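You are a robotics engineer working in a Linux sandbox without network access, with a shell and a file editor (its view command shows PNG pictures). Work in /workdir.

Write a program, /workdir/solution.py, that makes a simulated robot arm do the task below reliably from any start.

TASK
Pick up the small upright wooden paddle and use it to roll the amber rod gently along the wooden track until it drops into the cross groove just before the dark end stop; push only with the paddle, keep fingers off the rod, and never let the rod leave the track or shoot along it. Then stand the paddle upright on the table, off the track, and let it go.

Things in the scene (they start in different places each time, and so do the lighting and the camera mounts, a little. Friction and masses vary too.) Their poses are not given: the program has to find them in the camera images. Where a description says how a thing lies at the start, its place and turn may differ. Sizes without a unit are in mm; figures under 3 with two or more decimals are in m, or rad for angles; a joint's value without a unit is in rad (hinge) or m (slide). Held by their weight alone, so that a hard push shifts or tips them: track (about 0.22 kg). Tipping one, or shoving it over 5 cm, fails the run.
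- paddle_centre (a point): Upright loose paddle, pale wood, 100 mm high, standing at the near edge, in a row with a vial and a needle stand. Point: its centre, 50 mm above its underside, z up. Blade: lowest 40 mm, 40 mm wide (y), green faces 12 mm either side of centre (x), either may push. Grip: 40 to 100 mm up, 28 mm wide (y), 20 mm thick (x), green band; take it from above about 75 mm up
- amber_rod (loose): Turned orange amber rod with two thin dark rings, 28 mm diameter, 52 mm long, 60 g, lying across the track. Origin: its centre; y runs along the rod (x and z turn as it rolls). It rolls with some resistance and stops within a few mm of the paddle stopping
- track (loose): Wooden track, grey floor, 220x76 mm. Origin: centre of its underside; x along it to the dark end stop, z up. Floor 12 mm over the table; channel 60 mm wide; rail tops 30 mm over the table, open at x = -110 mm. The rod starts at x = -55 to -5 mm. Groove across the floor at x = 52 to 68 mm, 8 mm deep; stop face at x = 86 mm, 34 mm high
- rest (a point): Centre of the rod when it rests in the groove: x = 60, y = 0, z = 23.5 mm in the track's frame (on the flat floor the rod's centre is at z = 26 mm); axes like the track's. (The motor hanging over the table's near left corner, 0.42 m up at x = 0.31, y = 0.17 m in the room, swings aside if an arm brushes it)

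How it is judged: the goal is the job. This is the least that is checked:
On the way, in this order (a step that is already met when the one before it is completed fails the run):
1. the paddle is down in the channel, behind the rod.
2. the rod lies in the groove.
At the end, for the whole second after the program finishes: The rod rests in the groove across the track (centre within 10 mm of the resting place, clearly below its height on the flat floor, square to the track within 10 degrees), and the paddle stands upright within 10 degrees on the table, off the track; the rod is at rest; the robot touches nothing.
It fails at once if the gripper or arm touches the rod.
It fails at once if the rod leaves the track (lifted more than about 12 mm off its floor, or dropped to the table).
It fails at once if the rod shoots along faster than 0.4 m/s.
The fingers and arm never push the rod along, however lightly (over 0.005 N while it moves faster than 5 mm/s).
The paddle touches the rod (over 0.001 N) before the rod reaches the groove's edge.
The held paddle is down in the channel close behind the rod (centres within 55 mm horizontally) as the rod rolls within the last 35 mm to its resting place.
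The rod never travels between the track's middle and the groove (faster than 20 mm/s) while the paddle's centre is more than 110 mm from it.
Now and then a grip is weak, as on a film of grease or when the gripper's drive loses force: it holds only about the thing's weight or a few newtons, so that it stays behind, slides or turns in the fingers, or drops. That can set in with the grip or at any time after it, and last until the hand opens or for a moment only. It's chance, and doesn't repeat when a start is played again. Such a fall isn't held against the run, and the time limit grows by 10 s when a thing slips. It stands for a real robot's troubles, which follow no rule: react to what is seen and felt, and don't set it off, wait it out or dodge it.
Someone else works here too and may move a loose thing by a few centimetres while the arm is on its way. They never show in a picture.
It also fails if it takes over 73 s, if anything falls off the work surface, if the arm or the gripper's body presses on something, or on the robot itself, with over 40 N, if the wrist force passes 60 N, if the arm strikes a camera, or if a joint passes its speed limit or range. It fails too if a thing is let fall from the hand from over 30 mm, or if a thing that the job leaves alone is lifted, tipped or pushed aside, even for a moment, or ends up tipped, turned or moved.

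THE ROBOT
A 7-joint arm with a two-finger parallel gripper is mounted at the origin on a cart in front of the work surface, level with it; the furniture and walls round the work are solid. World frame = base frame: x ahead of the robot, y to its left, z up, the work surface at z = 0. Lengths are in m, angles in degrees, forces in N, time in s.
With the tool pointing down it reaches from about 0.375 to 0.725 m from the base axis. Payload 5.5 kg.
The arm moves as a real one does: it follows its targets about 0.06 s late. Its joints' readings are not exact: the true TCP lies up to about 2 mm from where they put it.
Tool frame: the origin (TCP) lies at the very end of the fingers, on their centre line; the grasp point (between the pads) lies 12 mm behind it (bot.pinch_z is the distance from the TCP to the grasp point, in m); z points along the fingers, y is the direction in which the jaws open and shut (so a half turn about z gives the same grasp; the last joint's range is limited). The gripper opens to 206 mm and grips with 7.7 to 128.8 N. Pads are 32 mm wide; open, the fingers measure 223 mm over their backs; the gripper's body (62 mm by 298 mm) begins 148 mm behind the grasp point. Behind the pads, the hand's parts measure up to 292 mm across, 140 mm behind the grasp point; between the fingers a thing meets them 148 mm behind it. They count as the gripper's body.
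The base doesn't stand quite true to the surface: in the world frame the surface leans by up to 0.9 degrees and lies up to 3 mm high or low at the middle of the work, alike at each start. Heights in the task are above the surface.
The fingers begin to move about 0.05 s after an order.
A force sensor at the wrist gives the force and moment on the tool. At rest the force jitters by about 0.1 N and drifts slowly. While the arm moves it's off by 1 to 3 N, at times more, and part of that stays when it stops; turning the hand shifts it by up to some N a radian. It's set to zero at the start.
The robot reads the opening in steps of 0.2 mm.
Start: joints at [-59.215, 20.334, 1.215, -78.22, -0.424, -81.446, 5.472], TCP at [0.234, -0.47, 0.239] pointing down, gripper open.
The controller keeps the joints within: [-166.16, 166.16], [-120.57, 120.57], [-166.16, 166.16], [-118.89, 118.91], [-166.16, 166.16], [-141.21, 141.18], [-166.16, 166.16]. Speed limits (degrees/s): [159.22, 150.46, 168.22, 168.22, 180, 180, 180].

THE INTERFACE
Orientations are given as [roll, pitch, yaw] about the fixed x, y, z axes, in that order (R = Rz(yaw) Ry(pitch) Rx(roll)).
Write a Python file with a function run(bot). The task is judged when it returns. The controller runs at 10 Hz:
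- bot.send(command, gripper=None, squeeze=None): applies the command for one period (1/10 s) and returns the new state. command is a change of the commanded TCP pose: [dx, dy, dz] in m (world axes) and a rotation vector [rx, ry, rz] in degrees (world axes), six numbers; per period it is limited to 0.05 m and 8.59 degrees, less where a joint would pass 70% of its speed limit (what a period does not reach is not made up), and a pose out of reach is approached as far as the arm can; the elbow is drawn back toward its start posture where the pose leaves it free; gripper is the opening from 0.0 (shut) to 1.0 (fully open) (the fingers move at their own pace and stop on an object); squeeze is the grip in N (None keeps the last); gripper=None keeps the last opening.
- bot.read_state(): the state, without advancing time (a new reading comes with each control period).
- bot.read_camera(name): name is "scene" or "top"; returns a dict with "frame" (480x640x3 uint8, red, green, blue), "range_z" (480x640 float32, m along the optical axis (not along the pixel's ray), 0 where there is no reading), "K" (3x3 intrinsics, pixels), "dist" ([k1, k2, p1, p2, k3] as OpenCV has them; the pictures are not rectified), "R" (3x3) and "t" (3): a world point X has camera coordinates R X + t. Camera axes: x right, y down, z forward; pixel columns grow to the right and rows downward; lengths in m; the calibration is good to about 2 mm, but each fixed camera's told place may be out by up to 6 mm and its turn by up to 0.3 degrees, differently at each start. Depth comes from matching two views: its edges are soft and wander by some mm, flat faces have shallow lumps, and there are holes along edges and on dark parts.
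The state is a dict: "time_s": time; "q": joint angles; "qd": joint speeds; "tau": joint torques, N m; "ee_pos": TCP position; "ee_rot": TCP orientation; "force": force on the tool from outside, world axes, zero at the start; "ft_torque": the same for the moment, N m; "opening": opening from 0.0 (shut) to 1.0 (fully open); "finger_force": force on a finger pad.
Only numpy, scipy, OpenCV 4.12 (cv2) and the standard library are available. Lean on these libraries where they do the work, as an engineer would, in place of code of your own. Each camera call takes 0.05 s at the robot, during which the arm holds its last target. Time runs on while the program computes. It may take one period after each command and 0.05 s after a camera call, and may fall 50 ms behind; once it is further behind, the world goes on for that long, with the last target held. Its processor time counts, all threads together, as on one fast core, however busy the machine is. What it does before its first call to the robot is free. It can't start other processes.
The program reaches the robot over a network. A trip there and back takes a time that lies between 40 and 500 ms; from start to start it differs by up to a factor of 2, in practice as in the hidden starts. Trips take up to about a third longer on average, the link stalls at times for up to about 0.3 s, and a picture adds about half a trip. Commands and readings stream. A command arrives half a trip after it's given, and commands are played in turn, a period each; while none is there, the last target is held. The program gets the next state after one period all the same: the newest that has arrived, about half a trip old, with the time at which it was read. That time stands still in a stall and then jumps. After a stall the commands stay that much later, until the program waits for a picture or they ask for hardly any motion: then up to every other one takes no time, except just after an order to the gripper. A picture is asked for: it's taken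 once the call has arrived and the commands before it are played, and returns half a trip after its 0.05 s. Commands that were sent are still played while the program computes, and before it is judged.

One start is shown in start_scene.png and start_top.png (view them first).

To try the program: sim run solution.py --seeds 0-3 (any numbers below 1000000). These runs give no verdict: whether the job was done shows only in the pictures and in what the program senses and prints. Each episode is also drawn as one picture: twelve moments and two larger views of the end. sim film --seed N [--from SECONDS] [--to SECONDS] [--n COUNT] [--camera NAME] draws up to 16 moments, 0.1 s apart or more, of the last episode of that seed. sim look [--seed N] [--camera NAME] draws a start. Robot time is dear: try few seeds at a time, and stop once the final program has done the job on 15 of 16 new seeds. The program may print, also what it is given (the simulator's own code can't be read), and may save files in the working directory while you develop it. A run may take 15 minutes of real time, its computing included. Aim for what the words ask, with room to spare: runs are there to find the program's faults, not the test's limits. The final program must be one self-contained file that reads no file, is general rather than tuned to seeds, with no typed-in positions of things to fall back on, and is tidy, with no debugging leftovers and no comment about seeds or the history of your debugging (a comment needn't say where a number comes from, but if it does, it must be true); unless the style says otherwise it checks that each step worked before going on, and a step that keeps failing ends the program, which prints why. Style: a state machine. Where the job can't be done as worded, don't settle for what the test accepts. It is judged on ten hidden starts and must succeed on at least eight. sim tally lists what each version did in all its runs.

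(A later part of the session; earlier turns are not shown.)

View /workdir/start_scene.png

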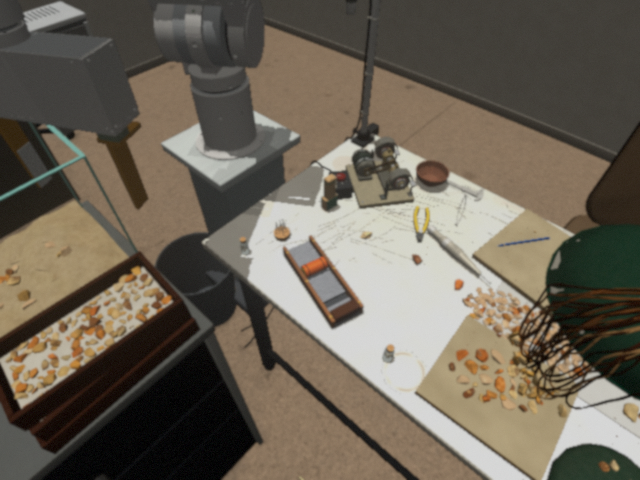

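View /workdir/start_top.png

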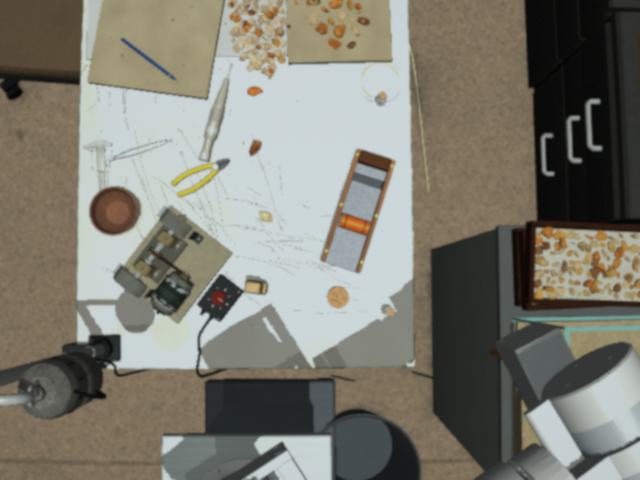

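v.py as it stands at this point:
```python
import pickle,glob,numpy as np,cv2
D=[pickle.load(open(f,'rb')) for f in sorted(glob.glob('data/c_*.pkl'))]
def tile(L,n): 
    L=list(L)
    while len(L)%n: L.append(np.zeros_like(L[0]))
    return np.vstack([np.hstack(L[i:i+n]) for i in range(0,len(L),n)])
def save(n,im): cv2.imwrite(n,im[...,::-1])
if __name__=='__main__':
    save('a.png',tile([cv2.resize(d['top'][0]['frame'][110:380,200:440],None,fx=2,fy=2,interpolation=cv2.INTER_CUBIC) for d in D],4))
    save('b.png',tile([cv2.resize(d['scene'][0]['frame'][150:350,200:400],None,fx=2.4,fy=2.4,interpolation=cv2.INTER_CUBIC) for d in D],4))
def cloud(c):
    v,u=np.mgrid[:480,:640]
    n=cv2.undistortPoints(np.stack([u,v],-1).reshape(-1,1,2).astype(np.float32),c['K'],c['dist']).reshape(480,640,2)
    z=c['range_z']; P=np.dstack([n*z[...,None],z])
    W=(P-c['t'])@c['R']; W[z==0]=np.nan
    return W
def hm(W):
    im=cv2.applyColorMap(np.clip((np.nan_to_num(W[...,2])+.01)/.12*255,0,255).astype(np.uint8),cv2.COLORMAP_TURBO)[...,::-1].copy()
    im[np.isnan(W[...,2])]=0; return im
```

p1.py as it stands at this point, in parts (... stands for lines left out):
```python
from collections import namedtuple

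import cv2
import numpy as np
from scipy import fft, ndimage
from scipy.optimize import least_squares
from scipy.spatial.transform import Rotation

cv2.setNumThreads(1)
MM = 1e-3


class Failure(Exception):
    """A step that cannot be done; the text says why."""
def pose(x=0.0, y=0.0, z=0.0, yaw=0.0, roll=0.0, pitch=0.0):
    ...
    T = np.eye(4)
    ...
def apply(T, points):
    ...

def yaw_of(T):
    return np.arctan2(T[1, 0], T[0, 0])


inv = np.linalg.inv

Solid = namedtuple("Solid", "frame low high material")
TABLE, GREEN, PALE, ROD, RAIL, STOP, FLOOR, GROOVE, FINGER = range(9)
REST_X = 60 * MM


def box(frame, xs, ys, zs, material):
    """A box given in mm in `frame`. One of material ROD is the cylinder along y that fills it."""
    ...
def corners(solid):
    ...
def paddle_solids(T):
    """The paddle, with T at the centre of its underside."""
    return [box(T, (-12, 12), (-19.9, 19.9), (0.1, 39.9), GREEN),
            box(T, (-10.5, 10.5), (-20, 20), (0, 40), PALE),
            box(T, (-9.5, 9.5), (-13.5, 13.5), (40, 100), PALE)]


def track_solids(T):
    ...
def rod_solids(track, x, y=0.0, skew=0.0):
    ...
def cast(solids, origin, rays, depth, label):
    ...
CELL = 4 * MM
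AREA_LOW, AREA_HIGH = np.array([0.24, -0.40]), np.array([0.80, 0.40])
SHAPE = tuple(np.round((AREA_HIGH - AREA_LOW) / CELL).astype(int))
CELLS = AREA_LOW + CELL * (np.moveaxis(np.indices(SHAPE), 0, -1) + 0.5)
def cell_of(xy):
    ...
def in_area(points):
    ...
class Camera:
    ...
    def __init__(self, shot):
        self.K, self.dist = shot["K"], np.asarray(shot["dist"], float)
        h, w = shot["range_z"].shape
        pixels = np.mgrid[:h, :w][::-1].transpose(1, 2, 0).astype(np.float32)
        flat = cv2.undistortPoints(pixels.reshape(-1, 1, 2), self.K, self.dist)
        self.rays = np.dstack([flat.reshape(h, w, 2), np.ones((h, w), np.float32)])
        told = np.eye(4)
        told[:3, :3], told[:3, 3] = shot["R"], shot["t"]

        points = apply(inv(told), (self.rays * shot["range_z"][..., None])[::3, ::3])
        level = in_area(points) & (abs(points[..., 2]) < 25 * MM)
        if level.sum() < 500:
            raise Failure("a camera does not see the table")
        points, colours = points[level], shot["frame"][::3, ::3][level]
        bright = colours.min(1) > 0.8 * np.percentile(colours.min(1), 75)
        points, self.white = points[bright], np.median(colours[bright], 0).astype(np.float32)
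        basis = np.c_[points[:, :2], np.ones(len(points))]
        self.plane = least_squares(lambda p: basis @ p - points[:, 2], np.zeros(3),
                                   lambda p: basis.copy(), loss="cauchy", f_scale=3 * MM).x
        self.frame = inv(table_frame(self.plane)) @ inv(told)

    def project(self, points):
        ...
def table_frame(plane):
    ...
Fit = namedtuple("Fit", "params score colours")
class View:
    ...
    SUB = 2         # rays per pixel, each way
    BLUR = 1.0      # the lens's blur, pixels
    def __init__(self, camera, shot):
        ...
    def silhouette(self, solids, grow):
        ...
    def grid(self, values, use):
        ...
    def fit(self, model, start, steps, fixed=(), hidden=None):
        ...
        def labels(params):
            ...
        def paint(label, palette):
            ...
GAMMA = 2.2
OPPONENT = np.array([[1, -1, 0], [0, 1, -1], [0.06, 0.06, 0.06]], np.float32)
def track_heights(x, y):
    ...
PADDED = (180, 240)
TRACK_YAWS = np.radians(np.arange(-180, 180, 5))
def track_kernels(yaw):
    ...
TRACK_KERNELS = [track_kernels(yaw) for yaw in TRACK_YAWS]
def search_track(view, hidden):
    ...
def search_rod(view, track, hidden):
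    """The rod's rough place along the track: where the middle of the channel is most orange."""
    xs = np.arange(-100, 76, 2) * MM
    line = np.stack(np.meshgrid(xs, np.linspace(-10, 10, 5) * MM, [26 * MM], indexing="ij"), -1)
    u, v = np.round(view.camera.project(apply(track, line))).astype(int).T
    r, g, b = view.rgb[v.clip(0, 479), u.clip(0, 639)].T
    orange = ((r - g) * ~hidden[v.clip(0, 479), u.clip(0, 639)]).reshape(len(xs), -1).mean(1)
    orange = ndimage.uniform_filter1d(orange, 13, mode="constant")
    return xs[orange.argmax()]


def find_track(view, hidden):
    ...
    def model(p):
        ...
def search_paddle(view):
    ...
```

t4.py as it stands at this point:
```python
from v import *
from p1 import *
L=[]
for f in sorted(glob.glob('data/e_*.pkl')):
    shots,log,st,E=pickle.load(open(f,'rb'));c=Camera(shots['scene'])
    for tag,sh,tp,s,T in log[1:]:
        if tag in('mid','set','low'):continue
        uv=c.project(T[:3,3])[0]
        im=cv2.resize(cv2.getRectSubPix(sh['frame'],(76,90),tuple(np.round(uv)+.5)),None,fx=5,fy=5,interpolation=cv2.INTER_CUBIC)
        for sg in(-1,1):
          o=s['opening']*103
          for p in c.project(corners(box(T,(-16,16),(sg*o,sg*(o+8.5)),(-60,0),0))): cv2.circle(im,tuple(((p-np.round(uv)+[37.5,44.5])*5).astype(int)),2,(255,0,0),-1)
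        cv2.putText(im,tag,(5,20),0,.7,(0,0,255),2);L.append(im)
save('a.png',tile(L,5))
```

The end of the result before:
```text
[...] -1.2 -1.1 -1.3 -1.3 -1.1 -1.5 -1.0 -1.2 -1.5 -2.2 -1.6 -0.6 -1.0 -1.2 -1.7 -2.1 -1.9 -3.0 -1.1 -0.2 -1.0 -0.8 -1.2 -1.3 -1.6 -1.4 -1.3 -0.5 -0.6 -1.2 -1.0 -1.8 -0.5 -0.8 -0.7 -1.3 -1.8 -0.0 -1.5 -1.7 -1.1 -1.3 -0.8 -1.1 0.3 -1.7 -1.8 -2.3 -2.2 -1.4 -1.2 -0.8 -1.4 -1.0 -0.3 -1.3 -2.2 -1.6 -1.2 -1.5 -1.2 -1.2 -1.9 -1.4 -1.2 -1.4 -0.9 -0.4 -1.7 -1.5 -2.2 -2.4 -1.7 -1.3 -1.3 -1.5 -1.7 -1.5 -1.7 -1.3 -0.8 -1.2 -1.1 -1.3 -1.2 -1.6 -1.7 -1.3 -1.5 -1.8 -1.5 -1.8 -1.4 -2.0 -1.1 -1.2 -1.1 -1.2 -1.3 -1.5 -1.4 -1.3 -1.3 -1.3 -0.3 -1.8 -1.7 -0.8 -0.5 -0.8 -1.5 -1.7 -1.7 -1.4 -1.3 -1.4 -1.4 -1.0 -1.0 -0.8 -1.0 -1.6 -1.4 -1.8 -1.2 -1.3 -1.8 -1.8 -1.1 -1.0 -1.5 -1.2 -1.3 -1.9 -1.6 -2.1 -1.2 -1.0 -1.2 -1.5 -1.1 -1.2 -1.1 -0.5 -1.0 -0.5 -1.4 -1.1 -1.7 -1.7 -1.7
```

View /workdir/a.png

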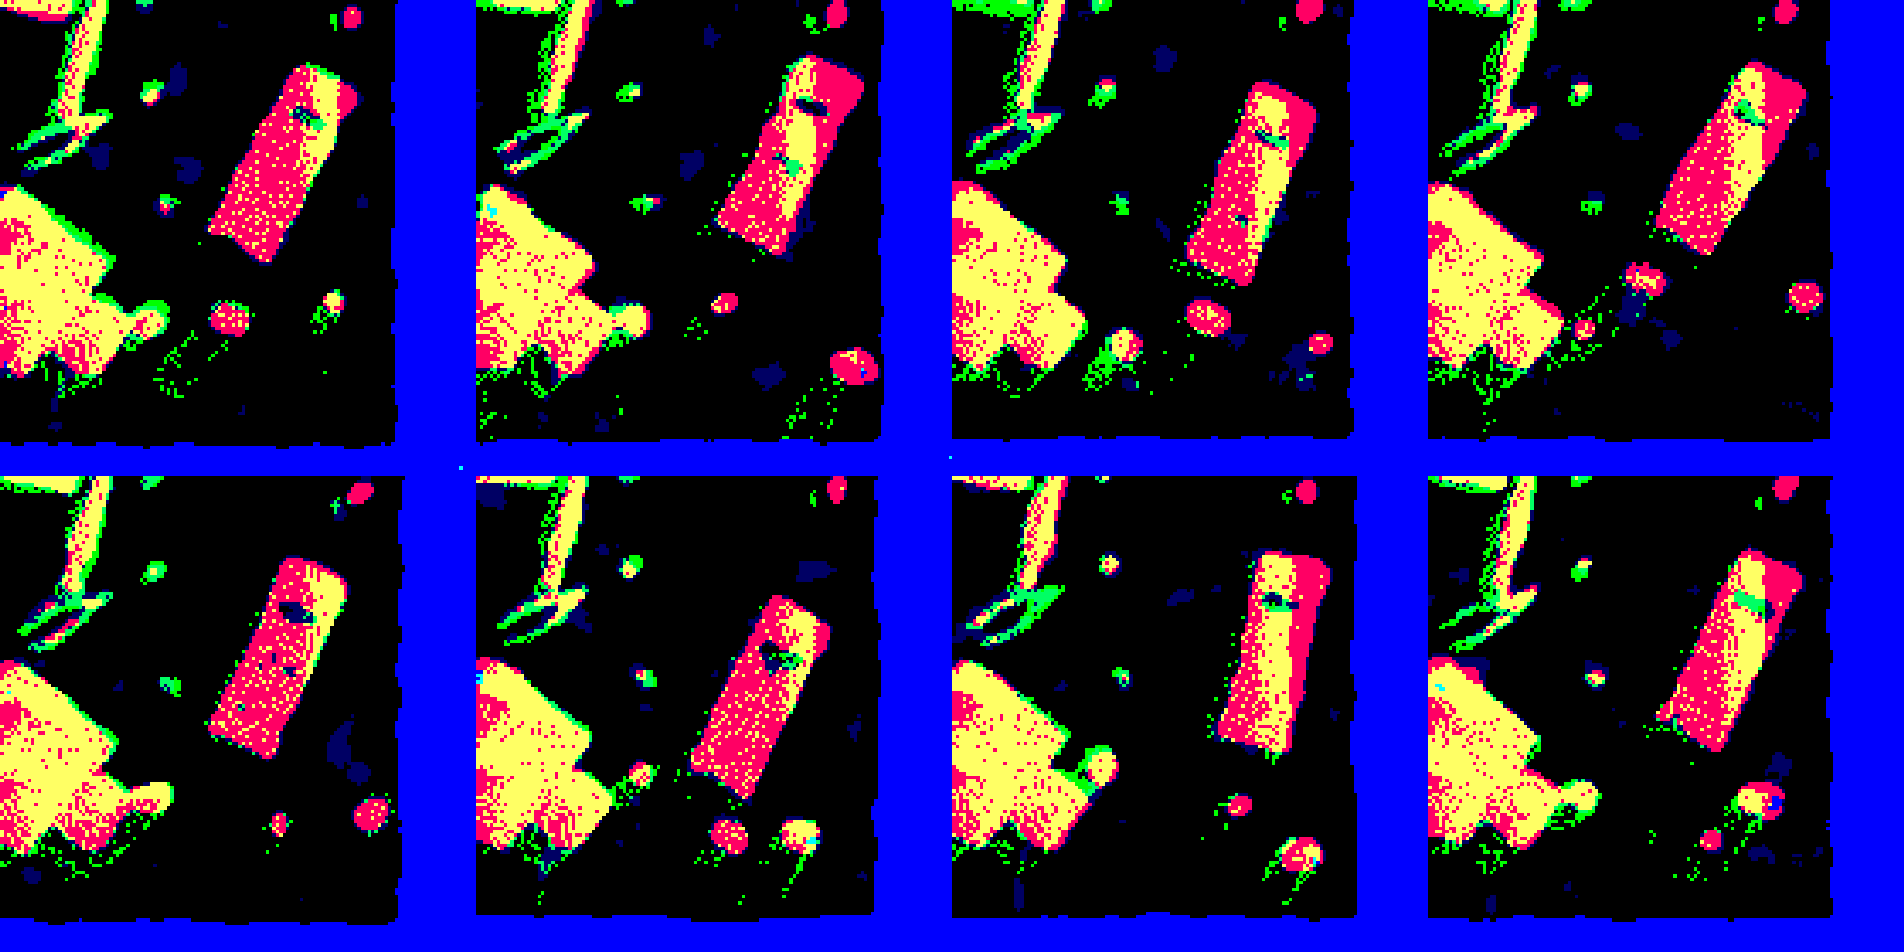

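```bash
cd /workdir; cat > solution.py <<'E'
"""Roll the amber rod into the track's groove with the paddle, then stand the paddle aside.

The program is a state machine (class Job). It moves in short legs and takes a picture after
each, in which it finds the track, the rod and the paddle anew. The paddle is carried only just
clear of what lies under it, so that if it slips it comes to stand between the fingers; it is
then set down and taken again.

Lengths are in m and angles in rad. Poses are 4x4 matrices in the table's frame: the robot's
frame, tilted and raised so that z = 0 is the work surface.
"""
from collections import Counter, namedtuple
from itertools import product

import cv2
import numpy as np
from numpy.linalg import inv, norm
from scipy import fft, ndimage, sparse
from scipy.optimize import least_squares
from scipy.spatial.transform import Rotation

cv2.setNumThreads(1)
MM = 1e-3

# The track, in its own frame
FLOOR_Z = 12 * MM
OPEN_END_X = -110 * MM
REST_X = 60 * MM
CONTACT = 26 * MM           # from the paddle's centre to the rod's when they touch

# Heights of the paddle's underside
CARRY_Z = 8 * MM
PUSH_Z = 17 * MM
OVER_RAIL_Z = 37 * MM

# The hand
STROKE = 206 * MM
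JAW_DEPTH = 160 * MM
OPEN_GAP = 80 * MM
GRIP_Z = 61 * MM            # fingertips over the paddle's underside
HOVER_Z = 145 * MM
SQUEEZE = 20.0              # N
BUMP_FORCE = 10.0           # N
TOUCH_FORCE = 2.0           # N

LEG = 45 * MM               # longest way the held paddle goes between two pictures
TRIES = 4


class Failure(Exception):
    """The job cannot go on; the text says why."""


class Setback(Exception):
    """A step did not work, and may be tried again."""


class Slip(Setback):
    """The paddle no longer sits firmly in the fingers."""


# ---------------------------------------------------------------------------- shapes

def pose(x=0.0, y=0.0, z=0.0, yaw=0.0, roll=0.0, pitch=0.0):
    T = np.eye(4)
    T[:3, :3] = Rotation.from_euler("xyz", [roll, pitch, yaw]).as_matrix()
    T[:3, 3] = x, y, z
    return T


def apply(T, points):
    return np.asarray(points) @ T[:3, :3].T + T[:3, 3]


def yaw_of(T):
    return np.arctan2(T[1, 0], T[0, 0])


def table_frame(plane):
    """Pose, in the robot's frame, of the surface z = a x + b y + c."""
    return pose(z=plane[2], roll=np.arctan(plane[1]), pitch=-np.arctan(plane[0]))


# The hand in the paddle's frame: pointing down, with the jaws closing across the green faces
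HAND_DOWN = pose(roll=np.pi, yaw=-np.pi / 2)

Solid = namedtuple("Solid", "frame low high material")
MATERIALS = TABLE, GREEN, PALE, ROD, RAIL, STOP, FLOOR, GROOVE, HAND = range(9)


def box(frame, xs, ys, zs, material):
    """A box given in mm. With the material ROD it stands for the cylinder along y that fills it."""
    low, high = np.array([xs, ys, zs], float).T * MM
    return Solid(frame, low, high, material)


def corners(solid):
    return apply(solid.frame, list(product(*zip(solid.low, solid.high))))


def paddle_solids(T):
    """The paddle, with T at the centre of its underside."""
    return [box(T, (-12, 12), (-18, 18), (2, 37), GREEN),
            box(T, (-9.5, 9.5), (-20, 20), (0, 40), PALE),
            box(T, (-9.5, 9.5), (-13.5, 13.5), (40, 100), PALE)]


def track_solids(T):
    return [box(T, (-110, 110), (30, 38), (0, 30), RAIL),
            box(T, (-110, 110), (-38, -30), (0, 30), RAIL),
            box(T, (52, 68), (-30, 30), (0, 4), GROOVE),
            box(T, (-110, 52), (-30, 30), (0, 12), FLOOR),
            box(T, (68, 86), (-30, 30), (0, 12), FLOOR),
            box(T, (86, 110), (-30, 30), (0, 34), STOP)]


def rod_solids(track, x, y, skew):
    z = np.interp(abs(x - REST_X), [0.0, 8 * MM], [23.5 * MM, 26 * MM])
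    return [box(track @ pose(x, y, z, skew), (-14, 14), (-26, 26), (-14, 14), ROD)]


def hand_solids(tcp, gap):
    """The fingers and the gripper's body, as far as they can block a camera's view."""
    inner = gap / 2 / MM
    return [box(tcp, (-17, 17), (inner, inner + 9), (-160, 0), HAND),
            box(tcp, (-17, 17), (-inner - 9, -inner), (-160, 0), HAND),
            box(tcp, (-34, 34), (-150, 150), (-280, -150), HAND)]


def cast(solids, origin, rays, depth, label):
    """Ray-cast solids into the two buffers. A label is 2 * material, plus 1 on a top face."""
    for s in solids:
        R = s.frame[:3, :3].T
        o = (R @ (origin - s.frame[:3, 3])).astype(np.float32)
        d = R.astype(np.float32) @ rays
        d[d == 0] = 1e-9
        a = (s.low - o).astype(np.float32)[:, None] / d
        b = (s.high - o).astype(np.float32)[:, None] / d
        near, far = np.minimum(a, b), np.maximum(a, b)
        if s.material == ROD:
            dd, od = d[0] ** 2 + d[2] ** 2, o[0] * d[0] + o[2] * d[2]
            square = float(s.high[0]) ** 2 * dd - (o[0] * d[2] - o[2] * d[0]) ** 2
            root = np.sqrt(np.maximum(square, 0))
            near[0] = near[2] = (-od - root) / dd
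            far[0] = far[2] = (-od + root) / dd
        enter = near.max(0)
        hit = np.flatnonzero((enter < far.min(0)) & (enter < depth))
        depth[hit] = enter[hit]
        if s.material == ROD:
            top = o[2] + enter[hit] * d[2, hit] > 0.5 * s.high[2]
        else:
            top = near[abs(R[:, 2]).argmax(), hit] == enter[hit]
        label[hit] = 2 * s.material + top


# ---------------------------------------------------------------------------- cameras

# A grid over the part of the plane that the arm reaches
CELL = 4 * MM
AREA_LOW, AREA_HIGH = np.array([0.24, -0.40]), np.array([0.80, 0.40])
SHAPE = tuple(np.round((AREA_HIGH - AREA_LOW) / CELL).astype(int))
CELLS = AREA_LOW + CELL * (np.moveaxis(np.indices(SHAPE), 0, -1) + 0.5)

GAMMA = 2.2
OPPONENT = np.array([[1, -1, 0], [0, 1, -1], [0.06, 0.06, 0.06]], np.float32)

Fit = namedtuple("Fit", "params match colours")


def cell_of(points):
    index = ((np.asarray(points)[..., :2] - AREA_LOW) / CELL).astype(int)
    return tuple(np.moveaxis(np.clip(index, 0, np.array(SHAPE) - 1), -1, 0))


def in_area(points):
    x, y = points[..., 0], points[..., 1]
    return (x > AREA_LOW[0]) & (x < AREA_HIGH[0]) & (y > AREA_LOW[1]) & (y < AREA_HIGH[1])


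def cells_under(T, half_x, half_y):
    """The grid's cells within a rectangle centred on the pose T."""
    return np.all(abs((CELLS - T[:2, 3]) @ T[:2, :2]) < (half_x, half_y), -1)


class Camera:
    """A fixed camera, placed in the table's frame by the surface that it sees."""

    def __init__(self, shot):
        self.K, self.dist = shot["K"], np.asarray(shot["dist"], float)
        h, w = shot["range_z"].shape
        pixels = np.mgrid[:h, :w][::-1].transpose(1, 2, 0).astype(np.float32)
        flat = cv2.undistortPoints(pixels.reshape(-1, 1, 2), self.K, self.dist)
        self.rays = np.dstack([flat.reshape(h, w, 2), np.ones((h, w), np.float32)])
        told = np.eye(4)
        told[:3, :3], told[:3, 3] = shot["R"], shot["t"]

        points = apply(inv(told), (self.rays * shot["range_z"][..., None])[::3, ::3])
        level = in_area(points) & (abs(points[..., 2]) < 25 * MM)
        if level.sum() < 500:
            raise Failure("a camera does not see the table")
        points, colours = points[level], shot["frame"][::3, ::3][level]
        bare = colours.min(1) > 0.8 * np.percentile(colours.min(1), 75)
        points, self.white = points[bare], np.median(colours[bare], 0).astype(np.float32)
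        basis = np.c_[points[:, :2], np.ones(len(points))]
        self.plane = least_squares(lambda p: basis @ p - points[:, 2], np.zeros(3),
                                   lambda p: basis.copy(), loss="cauchy", f_scale=3 * MM).x
        self.frame = inv(table_frame(self.plane)) @ inv(told)

    def shift(self, offset):
        self.frame = pose(*offset) @ self.frame

    def project(self, points):
        local = apply(inv(self.frame), np.reshape(points, (-1, 3)))
        return cv2.projectPoints(local, np.zeros(3), np.zeros(3), self.K, self.dist)[0][:, 0]


class View:
    """One picture: white-balanced colours, a point for each pixel, and what the hand hides."""

    RAYS = 2        # per pixel, each way
    BLUR = 1.0      # of the lens, in pixels

    def __init__(self, camera, shot, blockers=()):
        self.camera = camera
        self.rgb = shot["frame"].astype(np.float32) / camera.white
        self.points = cv2.transform(camera.rays * shot["range_z"][..., None], camera.frame[:3])
        self.z = self.points[..., 2]
        self.hidden = self.silhouette(blockers, 2)
        self.valid = (shot["range_z"] > 0) & in_area(self.points) & ~self.hidden

    def silhouette(self, solids, grow):
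        mask = np.zeros(self.z.shape, np.uint8)
        for s in solids:
            hull = cv2.convexHull(np.round(self.camera.project(corners(s))).astype(np.int32))
            cv2.fillConvexPoly(mask, hull, 1)
        return cv2.dilate(mask, np.ones((2 * grow + 1,) * 2, np.uint8)) > 0

    def grid(self, values, use):
        """The mean of a per-pixel value in each cell of the grid; NaN where there is none."""
        use = use & self.valid
        index = np.ravel_multi_index(cell_of(self.points[use]), SHAPE)
        count = np.bincount(index, minlength=np.prod(SHAPE))
        total = np.bincount(index, values[use], len(count))
        return np.where(count > 0, total / np.maximum(count, 1), np.nan).reshape(SHAPE)

    def fit(self, model, starts, steps, fixed=(), skip=False):
        """Adjust the solids model(params) until a drawing of them matches the picture.

        Each material takes the colour that suits it best, so the lighting does not matter, and
        brightness counts for little, so shadows hardly do. The search begins at the best of
        `starts`, and moves on the scale of `steps`. The `fixed` solids are drawn too; the pixels
        in `skip` are left out. The result's `match` is the share of the model's pixels that agree.
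        """
        starts, steps = np.array(starts, float), np.array(steps, float)
        count = 2 * len(MATERIALS)
        region = self.silhouette([s for start in starts for s in model(start)], 3)
        x, y, w, h = cv2.boundingRect(region.astype(np.uint8))
        window = np.s_[max(y - 2, 0):y + h + 2, max(x - 2, 0):x + w + 2]
        use = (region & ~(self.hidden | skip))[window]
        if use.sum() < 60:
            return Fit(starts[0], 0.0, np.zeros((count, 3)))

        finer = dict(dsize=None, fx=self.RAYS, fy=self.RAYS)
        drawn = cv2.dilate(use.astype(np.uint8), np.ones((5, 5), np.uint8))
        drawn = cv2.resize(drawn, interpolation=cv2.INTER_NEAREST, **finer) > 0
        rays = cv2.resize(self.camera.rays[window], **finer)[drawn]
        rays = (self.camera.frame[:3, :3] @ rays.T).astype(np.float32)
        origin = self.camera.frame[:3, 3]
        fixed_depth = np.full(rays.shape[1], np.inf, np.float32)
        fixed_label = np.zeros(rays.shape[1], np.uint8)
        cast(fixed, origin, rays, fixed_depth, fixed_label)

        light = self.rgb[window][use] ** GAMMA          # the lens blurs linear light
        gain = (light.mean(1, keepdims=True) + 0.05) ** (1 / GAMMA - 1) / GAMMA
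        seen = gain * light @ OPPONENT.T

        def draw(params, palette):
            label, labels = fixed_label.copy(), np.zeros(drawn.shape, np.uint8)
            cast(model(params), origin, rays, fixed_depth.copy(), label)
            labels[drawn] = label
            image = np.take(palette.astype(np.float32), labels, axis=0)
            image = cv2.resize(image, use.shape[::-1], interpolation=cv2.INTER_AREA)
            return gain * cv2.GaussianBlur(image, (5, 5), self.BLUR)[use]

        def compare(params):
            cover, weight = draw(params, np.eye(count)), 1.0
            for _ in range(2):
                solver = np.linalg.solve(cover.T @ (weight * cover) + 0.01 * np.eye(count),
                                         (weight * cover).T)
                error = seen - cover @ (solver @ seen)
                weight = 1 / (1 + (error ** 2).sum(1, keepdims=True) / 0.05 ** 2)
            return cover, solver, error, weight

        params = max(starts, key=lambda start: np.log(compare(start)[3]).sum())
        for _ in range(10):
            cover, solver, error, weight = compare(params)
            colours, root = solver @ seen, np.sqrt(weight)
            slopes = [(draw(params + d, colours) - draw(params - d, colours)) / 2
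                      for d in np.diag(steps)]
            slopes = [(root * (s - cover @ (solver @ s))).ravel() for s in slopes]
            move = np.linalg.lstsq(np.transpose(slopes), (root * error).ravel(), rcond=1e-2)[0]
            params = params + np.clip(move, -3, 3) * steps
            if abs(move).max() < 0.25:
                break

        own = np.isin(np.arange(count) // 2, [s.material for s in model(params)])
        on_model = (cover / gain)[:, own].sum(1) > 0.5
        match = (weight[on_model] > 0.5).sum() / max(on_model.sum(), 60)
        return Fit(params, match, (colours @ inv(OPPONENT).T).clip(0) ** (1 / GAMMA))


# ---------------------------------------------------------------------------- finding things

PADDED = (180, 240)
TRACK_YAWS = np.radians(np.arange(-180, 180, 5))


def relief_kernels(yaw):
    """Spectra that score a height map against the track's relief at this yaw, cell by cell."""
    offsets = np.moveaxis(np.indices(PADDED), 0, -1) - np.array(PADDED) // 2
    local = CELL * offsets @ pose(yaw=yaw)[:2, :2]
    relief = np.zeros(PADDED, np.float32)
    for s in track_solids(np.eye(4)):
        relief[np.all((local >= s.low[:2]) & (local < s.high[:2]), -1)] = s.high[2]
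    relief = cv2.GaussianBlur(relief, (5, 5), 0.8)
    surround = np.all(abs(local) < (122 * MM, 52 * MM), -1)
    kernels = np.float32([2 * relief, -relief ** 2, -0.7 * surround])
    return fft.rfft2(fft.ifftshift(kernels, (1, 2))).conj()


RELIEF_KERNELS = [relief_kernels(yaw) for yaw in TRACK_YAWS]


def search_track(view, skip, last):
    """The track's rough x, y and yaw, from the heights."""
    heights = view.grid(view.z, ~skip & (view.z > -15 * MM) & (view.z < 60 * MM))
    known, heights = np.isfinite(heights), np.nan_to_num(heights)
    spectra = fft.rfft2(np.float32([heights, known, heights ** 2]), PADDED)
    turns = np.arange(len(TRACK_YAWS))
    if last is not None:
        turns = turns[np.cos(TRACK_YAWS - yaw_of(last)) > np.cos(np.radians(35))]
    scores = np.array([fft.irfft2((spectra * RELIEF_KERNELS[k]).sum(0), PADDED) for k in turns])
    scores = scores[:, :SHAPE[0], :SHAPE[1]]
    k, i, j = np.unravel_index(scores.argmax(), scores.shape)
    return [*CELLS[i, j], TRACK_YAWS[turns[k]]]


def search_rod(view, skip, track):
    """The rod's rough place along the track: where the middle of the channel is most orange."""
    xs = np.arange(-104, 82, 2) * MM
    line = list(product(xs, np.linspace(-10, 10, 5) * MM, [26 * MM]))
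    u, v = np.round(view.camera.project(apply(track, line))).astype(int).T
    at = v.clip(0, view.z.shape[0] - 1), u.clip(0, view.z.shape[1] - 1)
    r, g, _ = view.rgb[at].T
    orange = ((r - g) * ~(skip | view.hidden)[at]).reshape(len(xs), -1).mean(1)
    return xs[ndimage.uniform_filter1d(orange, 13, mode="constant").argmax()]


def find_track(view, paddle, last=None):
    """The track's pose, and the rod's x, y and skew in the track's frame."""
    skip = view.silhouette(paddle_solids(paddle), 2)
    places = [search_track(view, skip, last)]
    if last is not None:
        places.append([*last[:2, 3], yaw_of(last)])
    starts = [[x, y, yaw, search_rod(view, skip, pose(x, y, 0, yaw)), 0, 0] for x, y, yaw in places]

    def model(p):
        track = pose(p[0], p[1], 0, p[2])
        return rod_solids(track, *p[3:]) + track_solids(track)

    fit = view.fit(model, starts, [MM, MM, 0.012, MM, MM, 0.04], skip=skip)
    red, green, _ = fit.colours[2 * ROD + 1]
    if fit.match < 0.6 or red < 1.3 * green:
        raise Setback("the track and the rod are not seen clearly")
    x, y, yaw = fit.params[:3]
    return pose(x, y, 0, yaw), fit.params[3:]


def looks_like_paddle(fit):
    """Whether a fit to a picture from the side shows a green face on pale wood."""
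    face, wood = fit.colours[2 * GREEN], fit.colours[2 * PALE]
    return fit.match > 0.6 and face[1] > 1.05 * face[0] and wood[0] > 1.1 * wood[2]


def fit_standing(view, places, yaws, z=0.0, fixed=()):
    """The pose of an upright paddle near one of the places, and the fit that it comes from."""
    fit = view.fit(lambda p: paddle_solids(pose(p[0], p[1], z, p[2])),
                   [[*place, yaw] for place in places for yaw in yaws], [MM, MM, 0.07], fixed)
    x, y, yaw = fit.params
    return pose(x, y, z, (yaw + np.pi / 2) % np.pi - np.pi / 2), fit


def tall_wooden_things(view):
    """Rough x and y of the small wood-coloured things that are as tall as the paddle's grip."""
    r, g, b = np.moveaxis(view.rgb, -1, 0)
    wooden = view.valid & (view.z > 62 * MM) & (view.z < 120 * MM) & (r > 1.15 * b) & (g > 0.6 * r)
    points = view.points[wooden]
    occupied = np.zeros(SHAPE, bool)
    occupied[cell_of(points)] = True
    blobs, count = ndimage.label(ndimage.binary_dilation(occupied))
    groups = [points[blobs[cell_of(points)] == i, :2] for i in range(1, count + 1)]
    places = [np.median(group, 0) for group in sorted(groups, key=len, reverse=True)
              if len(group) >= 20]
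    away = [place - view.camera.frame[:2, 3] for place in places]
    return [place + 7 * MM * way / norm(way) for place, way in zip(places, away)]


def map_obstacles(top, scene):
    """The grid's cells that are not bare table."""
    high = ndimage.median_filter(np.nan_to_num(top.grid(top.z, top.z < 0.2), nan=-1.0), 3)
    raised = scene.grid(scene.z, (scene.z > -15 * MM) & (scene.z < 0.2)) > 4 * MM
    coloured = top.grid(top.rgb[..., 0] - top.rgb[..., 2], top.z < 0.2) > 0.15
    return (high > 8 * MM) | (high < -15 * MM) | (raised & coloured)


# ---------------------------------------------------------------------------- routes

class Routes:
    """Ways along the table for the paddle, turned like the track, that keep clear of things."""

    MARGIN = 8 * MM

    def __init__(self, obstacles, track):
        blocked = ndimage.binary_dilation(obstacles) | cells_under(track, 110 * MM, 38 * MM)
        offsets = CELL * np.moveaxis(np.mgrid[-6:7, -6:7], 0, -1)
        blade = np.all(abs(offsets @ track[:2, :2]) <= (12 * MM, 20 * MM), -1)
        radius = norm(CELLS, axis=-1)
        free = ~ndimage.binary_dilation(blocked, blade) & (radius > 0.37) & (radius < 0.72)
        self.room = CELL * ndimage.distance_transform_edt(free)
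        cost = (1 + (16 * MM / np.maximum(self.room, MM)) ** 2
                + 50 * (self.room < self.MARGIN)).ravel()
        index = np.arange(cost.size).reshape(SHAPE)
        first = np.tile(index[:-1, 1:-1].ravel(), 4)
        steps = np.repeat([[0, 1], [1, -1], [1, 0], [1, 1]], len(first) // 4, 0)
        second = first + steps @ (SHAPE[1], 1)
        weights = CELL * norm(steps, axis=1) * (cost[first] + cost[second]) / 2
        self.graph = sparse.csr_matrix((weights, (first, second)), (cost.size,) * 2)

    def best(self, start, goals, tolls=0.0):
        """The cheapest goal's index, its cost and the way to it; None if no way is clear.

        The start itself may be tight, as the paddle may stand close to something.
        """
        source = np.ravel_multi_index(cell_of(start), SHAPE)
        costs, before = sparse.csgraph.dijkstra(self.graph, False, source, True)
        nodes = np.ravel_multi_index(cell_of(goals), SHAPE)
        costs = costs[nodes] + tolls
        for goal in np.argsort(costs)[:3]:
            chain = [nodes[goal]]
            while before[chain[-1]] >= 0:
                chain.append(before[chain[-1]])
            way = np.vstack([start, CELLS.reshape(-1, 2)[chain[-2:0:-1]], goals[goal]])
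            tight = self.room[cell_of(way)] < self.MARGIN
            if not np.any(tight & (norm(way - start, axis=1) > 25 * MM)):
                return goal, costs[goal], cv2.approxPolyDP(np.float32(way), 2 * MM, False)[:, 0]
        return None

    def to_parking(self, start):
        """The same as best(), for the places with plenty of room to stand the paddle in."""
        places = CELLS[self.room >= 30 * MM]
        return self.best(start, places) if len(places) else None


def distances_along(points):
    return np.r_[0, np.cumsum(norm(np.diff(points, axis=0), axis=1))]


def point_along(points, distance):
    return np.array([np.interp(distance, distances_along(points), c) for c in np.transpose(points)])


# ---------------------------------------------------------------------------- the arm

class Arm:
    """Smooth, force-guarded moves of the hand, in the table's frame."""

    PERIOD = 0.1
    TURN_SPEED = np.radians(50)

    def __init__(self, bot, table):
        self.bot, self.table = bot, table
        self.state = bot.read_state()
        self.target = self.tcp
        self.holding = False

    @property
    def tcp(self):
        roll, pitch, yaw = np.radians(self.state["ee_rot"])
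        return inv(self.table) @ pose(*self.state["ee_pos"], yaw, roll, pitch)

    @property
    def gap(self):
        return self.state["opening"] * STROKE

    @property
    def firm(self):
        """Whether the fingers press properly on something as thick as the paddle's grip."""
        return abs(self.gap - 20 * MM) < 2.5 * MM and self.state["finger_force"] > 0.6 * SQUEEZE

    def step(self, target, **gripper):
        old, new = self.table @ self.target, self.table @ target
        turn = Rotation.from_matrix(new[:3, :3] @ old[:3, :3].T).as_rotvec(degrees=True)
        self.state = self.bot.send(np.r_[new[:3, 3] - old[:3, 3], turn], **gripper)
        self.target = target

    def wait(self, periods):
        for _ in range(periods):
            self.step(self.target)

    def set_gap(self, gap):
        self.step(self.target, gripper=gap / STROKE, squeeze=SQUEEZE)

    def wait_for(self, condition, periods):
        for _ in range(periods):
            if condition():
                break
            self.wait(1)
        return condition()

    def picture(self):
        """A picture from the scene camera, with the arm at rest and its target where it stands."""
        self.wait(1)
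        shot = self.bot.read_camera("scene")
        self.state = self.bot.read_state()
        if self.wait_for(lambda: abs(self.state["qd"]).max() < 3.0, 10):
            self.target = self.tcp
        return shot

    def move(self, *poses, speed):
        """Go through the poses, at most at `speed`. On a bump, go back a little and give up."""
        start, force = self.target, self.state["force"]
        points = [T[:3, 3] for T in (start, *poses)]
        length = distances_along(points)[-1]
        turn = Rotation.from_matrix(poses[-1][:3, :3] @ start[:3, :3].T).as_rotvec()
        duration = np.pi / 2 * max(length / speed, norm(turn) / self.TURN_SPEED)
        phases = np.linspace(0, np.pi, max(int(np.ceil(duration / self.PERIOD)), 3) + 1)[1:]
        passed = [start]
        for share in (1 - np.cos(phases)) / 2:
            target = pose(*point_along(points, share * length))
            target[:3, :3] = Rotation.from_rotvec(share * turn).as_matrix() @ start[:3, :3]
            self.step(target)
            if norm(self.state["force"] - force) > BUMP_FORCE:
                for earlier in passed[:-7:-1]:
                    self.step(earlier)
                raise Setback("the hand bumped into something")
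            if self.holding and not self.firm:
                raise Slip("the grip went slack")
            passed.append(target)

    def lower_until_touch(self, most):
        """Creep down until the wrist feels the support, by `most` at most."""
        force, stride = self.state["force"][2], 0.4 * MM
        for _ in range(round(most / stride)):
            self.step(pose(z=-stride) @ self.target)
            if self.state["force"][2] - force > TOUCH_FORCE:
                self.step(pose(z=stride) @ self.target)
                break


# ---------------------------------------------------------------------------- the job

class Job:
    """The state machine. Each state is a method that returns the next state, or None at the end.

    survey -> rise -> approach -> grasp -> lift -> carry -> enter -> push -> leave -> park
    -> set_down -> release -> verify. A slip leads to recover -> set_down, and verify then goes
    back to approach; lift picks the job up where it was left.
    """

    def __init__(self, bot):
        self.bot = bot
        self.arm = self.camera = self.obstacles = None
        self.track = self.rod = self.paddle = None
        self.held = None            # the paddle's pose in the hand's frame
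        self.gate_z = None          # the height at which the paddle passes into the channel
        self.rod_home = False

    def run(self):
        state, setbacks, grasps = self.survey, Counter(), 0
        while state is not None:
            name = state.__name__
            try:
                state = state()
            except Setback as setback:
                print(f"{name}: {setback}")
                setbacks[name] += 1
                if setbacks[name] >= TRIES:
                    raise Failure(f"the step '{name}' keeps failing: {setback}") from None
                if isinstance(setback, Slip):
                    state = self.recover
                elif name == "grasp":
                    state = self.release

    # ------------------------------------------------------------------------ seeing

    def look(self):
        shot = self.arm.picture()
        return View(self.camera, shot, hand_solids(self.arm.tcp, self.arm.gap))

    def surroundings(self):
        return track_solids(self.track) + rod_solids(self.track, *self.rod)

    def on_track(self, T=None):
        """x, y and z of a pose, by default the paddle's, in the track's frame."""
        return (inv(self.track) @ (self.paddle if T is None else T))[:3, 3]

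    def support(self, T=None):
        """Height of the flat ground under the paddle; None if it is astride the track's edge."""
        x, y, _ = self.on_track(T)
        if abs(x) > 121 * MM or abs(y) > 57 * MM:
            return 0.0
        return FLOOR_Z if x > OPEN_END_X + 10 * MM and abs(y) < 12 * MM else None

    def find_standing(self, view):
        """Update the poses of the track, the rod and the paddle, which stands free."""
        places = sorted(tall_wooden_things(view), key=lambda p: norm(p - self.paddle[:2, 3]))
        yaws = yaw_of(self.paddle) + np.radians([-30, 0, 30])
        for place in places[:2]:
            z = 0.0 if self.support(pose(*place)) == 0.0 else FLOOR_Z
            paddle, fit = fit_standing(view, [place], yaws, z, self.surroundings())
            if looks_like_paddle(fit):
                self.paddle = paddle
                self.track, self.rod = find_track(view, paddle, self.track)
                return
        raise Setback("no upright paddle is seen")

    def find_held(self, view, rolls):
        """How the paddle has moved in the fingers: its pose now, in the frame that it should have.

        It can slide between the pads and turn about the line through them. None if it is not seen.
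        """
        expected = self.arm.tcp @ self.held
        blade = 20 * MM
        lever = GRIP_Z + 20 * MM - blade

        def moved(p):
            return pose(0, p[0], p[1] + blade, roll=p[2]) @ pose(z=-blade)

        drops = np.arange(0, max(expected[2, 3], 0) + 4 * MM, 8 * MM)
        starts = [[lever * np.sin(roll), -drop, roll] for drop in drops for roll in rolls]
        fit = view.fit(lambda p: paddle_solids(expected @ moved(p)), starts, [MM, MM, 0.07],
                       self.surroundings())
        return moved(fit.params) if looks_like_paddle(fit) else None

    def check(self):
        """Look while holding the paddle: update the track and the rod, and notice a slip."""
        view = self.look()
        self.paddle = self.arm.tcp @ self.held
        if not self.arm.firm:
            raise Slip("the grip went slack")
        self.track, self.rod = find_track(view, self.paddle, self.track)
        moved = self.find_held(view, [0.0])
        if moved is None:
            raise Slip("the paddle is not seen where it should be")
        _, aside, up = apply(moved, [0, 0, 20 * MM]) - [0, 0, 20 * MM]
        if abs(aside) > 5 * MM or abs(up) > 4.5 * MM:
            raise Slip(f"the paddle slid {aside / MM:.0f} mm aside and {-up / MM:.0f} mm down")

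    # ------------------------------------------------------------------------ moving the paddle

    def move_paddle(self, *poses, speed=0.08):
        self.arm.move(*(T @ inv(self.held) for T in poses), speed=speed)
        self.paddle = poses[-1]

    def move_on_track(self, *points, speed=0.08):
        self.move_paddle(*(self.track @ pose(*point) for point in points), speed=speed)

    def carry_leg(self, way):
        """Carry the paddle one leg along a way over the table. True if that was the last."""
        along = distances_along(way)
        length = along[-1] / max(np.ceil(along[-1] / LEG), 1)
        points = [*way[1:][along[1:] < length], point_along(way, length)]
        self.move_paddle(*(pose(*point, CARRY_Z, yaw_of(self.track)) for point in points))
        return along[-1] <= LEG

    def gates(self, x):
        """Places from which to pass into the channel, or out of it, at x.

        Each is given as x, y in the track's frame, the height to pass at, and a toll in m of
        detour: the open end is preferred, because there the paddle need not be lifted high.
        """
        return np.array([[OPEN_END_X - 24 * MM, 0, PUSH_Z, 0.0],
                         [x, 70 * MM, OVER_RAIL_Z, 0.6],
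                         [x, -70 * MM, OVER_RAIL_Z, 0.6]])

    def entry_x(self):
        return self.rod[0] - CONTACT - 14 * MM

    # ------------------------------------------------------------------------ states

    def survey(self):
        """Find everything with both cameras, and meet their placing errors half way."""
        shots = [self.bot.read_camera(name) for name in ("scene", "top")]
        cameras = [Camera(shot) for shot in shots]
        scene, top = map(View, cameras, shots)
        yaws = np.radians(np.arange(-90, 90, 30))
        found = (fit_standing(scene, [place], yaws) for place in tall_wooden_things(scene))
        paddle = next((T for T, fit in found if looks_like_paddle(fit)), None)
        if paddle is None:
            raise Setback("no upright paddle is seen")
        track, self.rod = find_track(scene, paddle)
        half = (find_track(top, paddle, track)[0] - track)[:2, 3] / 2
        if norm(half) > 15 * MM:
            raise Setback("the cameras disagree about the track")
        cameras[0].shift(half)
        cameras[1].shift(-half)
        self.track, self.paddle = pose(*half) @ track, pose(*half) @ paddle

        scene, top = map(View, cameras, shots)
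        self.obstacles = (map_obstacles(top, scene) & ~cells_under(self.track, 122 * MM, 50 * MM)
                          & ~cells_under(self.paddle, 26 * MM, 32 * MM))
        self.obstacles |= ~(top.grid(top.z, top.z < 0.2) > -0.1) & self.paddle_at_edge()
        self.camera = cameras[0]
        self.arm = Arm(self.bot, table_frame((cameras[0].plane + cameras[1].plane) / 2))
        return self.rise

    def rise(self):
        """Draw the open hand straight up, for it may start astride something, and swing it in."""
        above = pose(z=JAW_DEPTH + 25 * MM) @ self.arm.target
        self.arm.move(above, speed=0.3)
        self.arm.set_gap(OPEN_GAP)
        over_paddle = self.paddle @ HAND_DOWN
        over_paddle[2, 3] = above[2, 3]
        self.arm.move(over_paddle, speed=0.4)
        return self.approach

    def approach(self):
        """Hover over the paddle and make sure that it still stands there."""
        aim = self.paddle
        self.arm.move(aim @ pose(z=HOVER_Z) @ HAND_DOWN, speed=0.3)
        self.find_standing(self.look())
        if norm((self.paddle - aim)[:2, 3]) > 8 * MM:
            raise Setback("the paddle is not where it was")
        return self.grasp

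    def grasp(self):
        """Take the paddle by its grip, and note how it sits in the hand."""
        arm = self.arm
        arm.move(*(self.paddle @ pose(z=z) @ HAND_DOWN for z in (HOVER_Z - 20 * MM, GRIP_Z)),
                 speed=0.1)
        arm.set_gap(0.0)
        if not arm.wait_for(lambda: arm.firm, 20):
            raise Setback("the fingers did not close firmly on the paddle")
        view = self.look()
        centred = arm.tcp @ inv(HAND_DOWN)
        upright = pose(*centred[:2, 3], self.paddle[2, 3], yaw_of(centred))
        fit = view.fit(lambda p: paddle_solids(upright @ pose(*p)),
                       [[0, y * MM] for y in (-8, 0, 8)], [MM, MM], self.surroundings())
        along, aside = fit.params
        if not looks_like_paddle(fit) or abs(aside) > 7 * MM or abs(along) > 12 * MM:
            raise Setback("the paddle does not sit squarely in the fingers")
        # The jaws have centred the paddle, so an offset along them is the camera's error.
        error = upright[:2, 0] * along
        self.camera.shift(-error)
        self.track = pose(*-error) @ self.track
        self.obstacles = ndimage.shift(self.obstacles, -error / CELL, order=0, mode="nearest")
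        self.paddle = upright @ pose(y=aside)
        self.held = inv(arm.tcp) @ self.paddle
        arm.holding = True
        return self.lift

    def lift(self):
        """Raise the paddle a little, turn it like the track, and go on from where it is."""
        if self.support() == 0.0:
            x, y = self.paddle[:2, 3]
            self.move_paddle(pose(x, y, CARRY_Z, yaw_of(self.paddle)), speed=0.04)
            self.move_paddle(pose(x, y, CARRY_Z, yaw_of(self.track)))
            return self.carry
        x, y, _ = self.on_track()
        self.move_on_track((x, y, PUSH_Z), speed=0.04)
        return self.leave if self.rod_home else self.push

    def carry(self):
        """One leg towards the best gate into the channel."""
        self.check()
        gates = self.gates(self.entry_x())
        places = apply(self.track, gates[:, :3])[:, :2]
        route = Routes(self.obstacles, self.track).best(self.paddle[:2, 3], places, gates[:, 3])
        if route is None:
            raise Setback("there is no clear way to the channel")
        gate, _, way = route
        if self.carry_leg(way):
            self.move_on_track(gates[gate, :3])
            return self.enter
        return self.carry

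    def enter(self):
        """From a gate, put the paddle into the channel behind the rod."""
        self.check()
        x, y, z = self.on_track()
        gates = self.gates(self.entry_x())
        gate = gates[norm(gates[:, :2] - (x, y), axis=1).argmin()]
        if norm(gate[:2] - (x, y)) > 6 * MM:
            return self.carry
        if gate[1] == 0:
            self.move_on_track(gate[:3], (OPEN_END_X, 0, PUSH_Z), speed=0.05)
        else:
            self.move_on_track(gate[:3], (gate[0], 0, gate[2]))
            self.move_on_track((gate[0], 0, PUSH_Z))
        return self.push

    def push(self):
        """Roll the rod on by one leg; the last is slow and ends as the rod tips into the groove."""
        self.check()
        x, y, _ = self.on_track()
        if abs(y) > 12 * MM or x > self.rod[0]:
            raise Slip("the paddle is not in the channel behind the rod")
        if self.rod[0] > REST_X + 9 * MM:
            raise Failure("the rod lies beyond the groove")
        if self.rod[0] > REST_X - 4 * MM:
            self.move_on_track((min(x, REST_X - CONTACT) - 12 * MM, 0, PUSH_Z), speed=0.04)
            return self.confirm
        left = REST_X - 1.5 * MM - CONTACT - x
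        if left > 25 * MM:
            legs = np.ceil((left - 18 * MM) / LEG)
            self.move_on_track((x + (left - 18 * MM) / legs, 0, PUSH_Z), speed=0.05)
        elif left > -6 * MM:
            self.move_on_track((x + max(left, 2 * MM), 0, PUSH_Z), speed=0.02)
        else:
            raise Failure("the rod does not move with the paddle")
        return self.push

    def rod_in_groove(self):
        return abs(self.rod[0] - REST_X) < 5 * MM and abs(self.rod[2]) < np.radians(8)

    def confirm(self):
        """With the paddle drawn back, see that the rod stays in the groove."""
        self.check()
        if not self.rod_in_groove():
            self.move_on_track((REST_X - CONTACT, 0, PUSH_Z), speed=0.02)
            self.move_on_track((REST_X - CONTACT - 12 * MM, 0, PUSH_Z), speed=0.04)
            raise Setback("the rod does not rest squarely in the groove")
        self.rod_home = True
        return self.leave

    def leave(self):
        """Take the paddle out of the channel, by the gate with the best way to a parking place."""
        x = self.on_track()[0]
        routes = Routes(self.obstacles, self.track)
        options = []
        for gate in self.gates(x):
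            place = apply(self.track, gate[:3])[:2]
            route = routes.room[cell_of(place)] >= Routes.MARGIN and routes.to_parking(place)
            if route:
                options.append((route[1] + gate[3], gate))
        if not options:
            raise Failure("there is no clear place to stand the paddle")
        gate = min(options, key=lambda option: option[0])[1]
        if gate[1] == 0:
            for stop in np.linspace(x, gate[0], int(np.ceil((x - gate[0]) / (2 * LEG))) + 1)[1:]:
                self.move_on_track((stop, 0, PUSH_Z), speed=0.1)
                self.check()
        else:
            self.move_on_track((x, 0, gate[2]))
            self.check()
            self.move_on_track(gate[:3])
        self.move_on_track((*gate[:2], CARRY_Z))
        return self.park

    def park(self):
        """One leg towards the nearest place with room all round."""
        self.check()
        route = Routes(self.obstacles, self.track).to_parking(self.paddle[:2, 3])
        if route is None:
            raise Setback("there is no clear place to stand the paddle")
        if self.carry_leg(route[2]):
            self.check()
            return self.set_down
        return self.park

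    def recover(self):
        """After a slip, bring the paddle upright over flat ground, to be set down there."""
        self.arm.holding = False
        view = self.look()
        self.paddle = self.arm.tcp @ self.held
        if self.arm.gap < 12 * MM:
            return self.release
        moved = self.find_held(view, np.radians(np.arange(-45, 46, 15)))
        if moved is not None:
            if abs(moved[2, 1]) < np.sin(np.radians(8)):
                moved = pose(*(apply(moved, [0, 0, 20 * MM]) - [0, 0, 20 * MM]))
            self.held = self.held @ moved
            self.paddle = self.paddle @ moved
        x, y, z = self.on_track()
        if self.support() == FLOOR_Z:
            x, y = min(x, self.rod[0] - CONTACT - 8 * MM), 0.0
        if self.support(self.track @ pose(x, y)) is None:
            if abs(y) > 34 * MM:
                y = np.sign(y) * 70 * MM
            else:
                x, y = (x if x > OPEN_END_X + 10 * MM else OPEN_END_X - 24 * MM), 0.0
        spot = self.track @ pose(x, y)
        z = max(z, self.support(spot) + 2 * MM)
        self.move_paddle(pose(*spot[:2, 3], z, yaw_of(self.paddle)), speed=0.05)
        return self.set_down

    def set_down(self):
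        """Lower the paddle until it stands."""
        self.arm.holding = False
        self.move_paddle(pose(*self.paddle[:2, 3], self.support() + 2.5 * MM, yaw_of(self.paddle)),
                         speed=0.04)
        self.arm.wait(2)
        self.arm.lower_until_touch(6 * MM)
        return self.release

    def release(self):
        """Open the fingers and draw them up clear of the paddle."""
        arm = self.arm
        arm.set_gap(OPEN_GAP)
        if not arm.wait_for(lambda: arm.gap > 0.9 * OPEN_GAP, 30):
            raise Setback("the fingers do not open")
        arm.move(pose(z=HOVER_Z + FLOOR_Z - arm.target[2, 3]) @ arm.target, speed=0.15)
        return self.verify

    def verify(self):
        """See whether the job is done; if not, take the paddle again."""
        self.find_standing(self.look())
        self.rod_home = self.rod_in_groove()
        x, y, _ = self.on_track()
        if self.rod_home and (abs(x) > 142 * MM or abs(y) > 78 * MM):
            print("done: the rod rests in the groove and the paddle stands on the table")
            return None
        return self.approach


def run(bot):
    try:
        Job(bot).run()
    except Failure as failure:
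        print(f"stopped: {failure}")
E
python3 - <<'E'
s=open('solution.py').read()
s=s.replace("        self.obstacles |= ~(top.grid(top.z, top.z < 0.2) > -0.1) & self.paddle_at_edge()\n","")
s=s.replace("            return self.carry\n        x, y, _ = self.on_track()\n        self.move_on_track((x, y, PUSH_Z)","            return self.park if self.rod_home else self.carry\n        x, y, _ = self.on_track()\n        self.move_on_track((x, y, PUSH_Z)")
s=s.replace("return self.leave if self.rod_home else self.push","return self.confirm if self.rod_home else self.push")
s=s.replace("state, setbacks, grasps = self.survey, Counter(), 0","state, setbacks = self.survey, Counter()")
s=s.replace("        self.gate_z = None          # the height at which the paddle passes into the channel\n","")
s=s.replace("from scipy.optimize import least_squares\n","from scipy.optimize import least_squares\nfrom scipy.sparse.csgraph import dijkstra\n").replace("sparse.csgraph.dijkstra(self.graph, False, source, True)","dijkstra(self.graph, directed=False, indices=source,\n                                 return_predecessors=True)")
open('solution.py','w').write(s)
E
cat > t6.py <<'E'
from v import D,pickle,glob,save,tile
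from solution import *
import solution as S,time
np.set_printoptions(precision=2,suppress=True,linewidth=200)
of=View.fit
def fit(self,*a,**k):
    t=time.time();f=of(self,*a,**k);self.last=f
    print('      fit',len(a[1]),f.params*1e3,'m %.2f'%f.match,f.colours[2],f.colours[4],f.colours[7],'%.2fs'%(time.time()-t));return f
View.fit=fit
class B:
    def __init__(s,sh,st): s.sh,s.st=sh,st
    def read_camera(s,n): return s.sh[n]
    def read_state(s): return s.st
L=[]
for d in D:
    j=Job(B({n:d[n][0] for n in('top','scene')},d['s']));t=time.time();j.survey();t1=time.time()
    R=Routes(j.obstacles,j.track);g=j.gates(j.entry_x());pl=apply(j.track,g[:,:3])[:,:2]
    r=R.best(j.paddle[:2,3],pl,g[:,3]);print('survey',t1-t,time.time()-t1,r[:2],R.room[cell_of(pl)]*1e3)
    im=np.dstack([j.obstacles*255,np.clip(R.room*5000,0,200),cells_under(j.track,.11,.038)*255]).astype(np.uint8)
    im=cv2.resize(im,None,fx=4,fy=4,interpolation=0)
    for w,c in((r[2],(255,255,255)),(R.to_parking(pl[r[0]])[2],(255,255,0))):
        cv2.polylines(im,[((w-AREA_LOW)/CELL*4)[:,::-1].astype(np.int32)],False,c,2)
    L.append(im[::-1,::-1][:,320:])
save('a.png',tile(L,4))
for f in sorted(glob.glob('data/e_*.pkl')):
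    shots,log,st,E=pickle.load(open(f,'rb'));b=B(shots,st[0]);j=Job(b);j.survey()
    for tag,sh,tp,s,T in log[1:]:
        print(tag);j.arm.state=s;v=View(j.camera,sh,hand_solids(j.arm.tcp,j.arm.gap))
        try:
          if tag in('hover','down','done'): j.find_standing(v)
          elif tag=='shut':
            c=j.arm.tcp@inv(HAND_DOWN);up=pose(*c[:2,3],0,yaw_of(c))
            f=v.fit(lambda p: paddle_solids(up @ pose(*p)),[[0, y * MM] for y in (-8, 0, 8)], [MM, MM], j.surroundings())
            j.camera.shift(-up[:2,0]*f.params[0]);j.held=inv(j.arm.tcp)@up@pose(y=f.params[1])
          else:
            j.look=lambda:v;j.check()
            h=j.held;j.held=h@pose(z=.014);j.find_held(v,[0]);j.held=h@pose(z=.08)@pose(roll=.4)@pose(z=-.08);j.find_held(v,np.radians(np.arange(-45,46,15)));j.held=h
        except Setback as e: print('SETBACK',e)
E
OMP_NUM_THREADS=1 python3 t6.py
```

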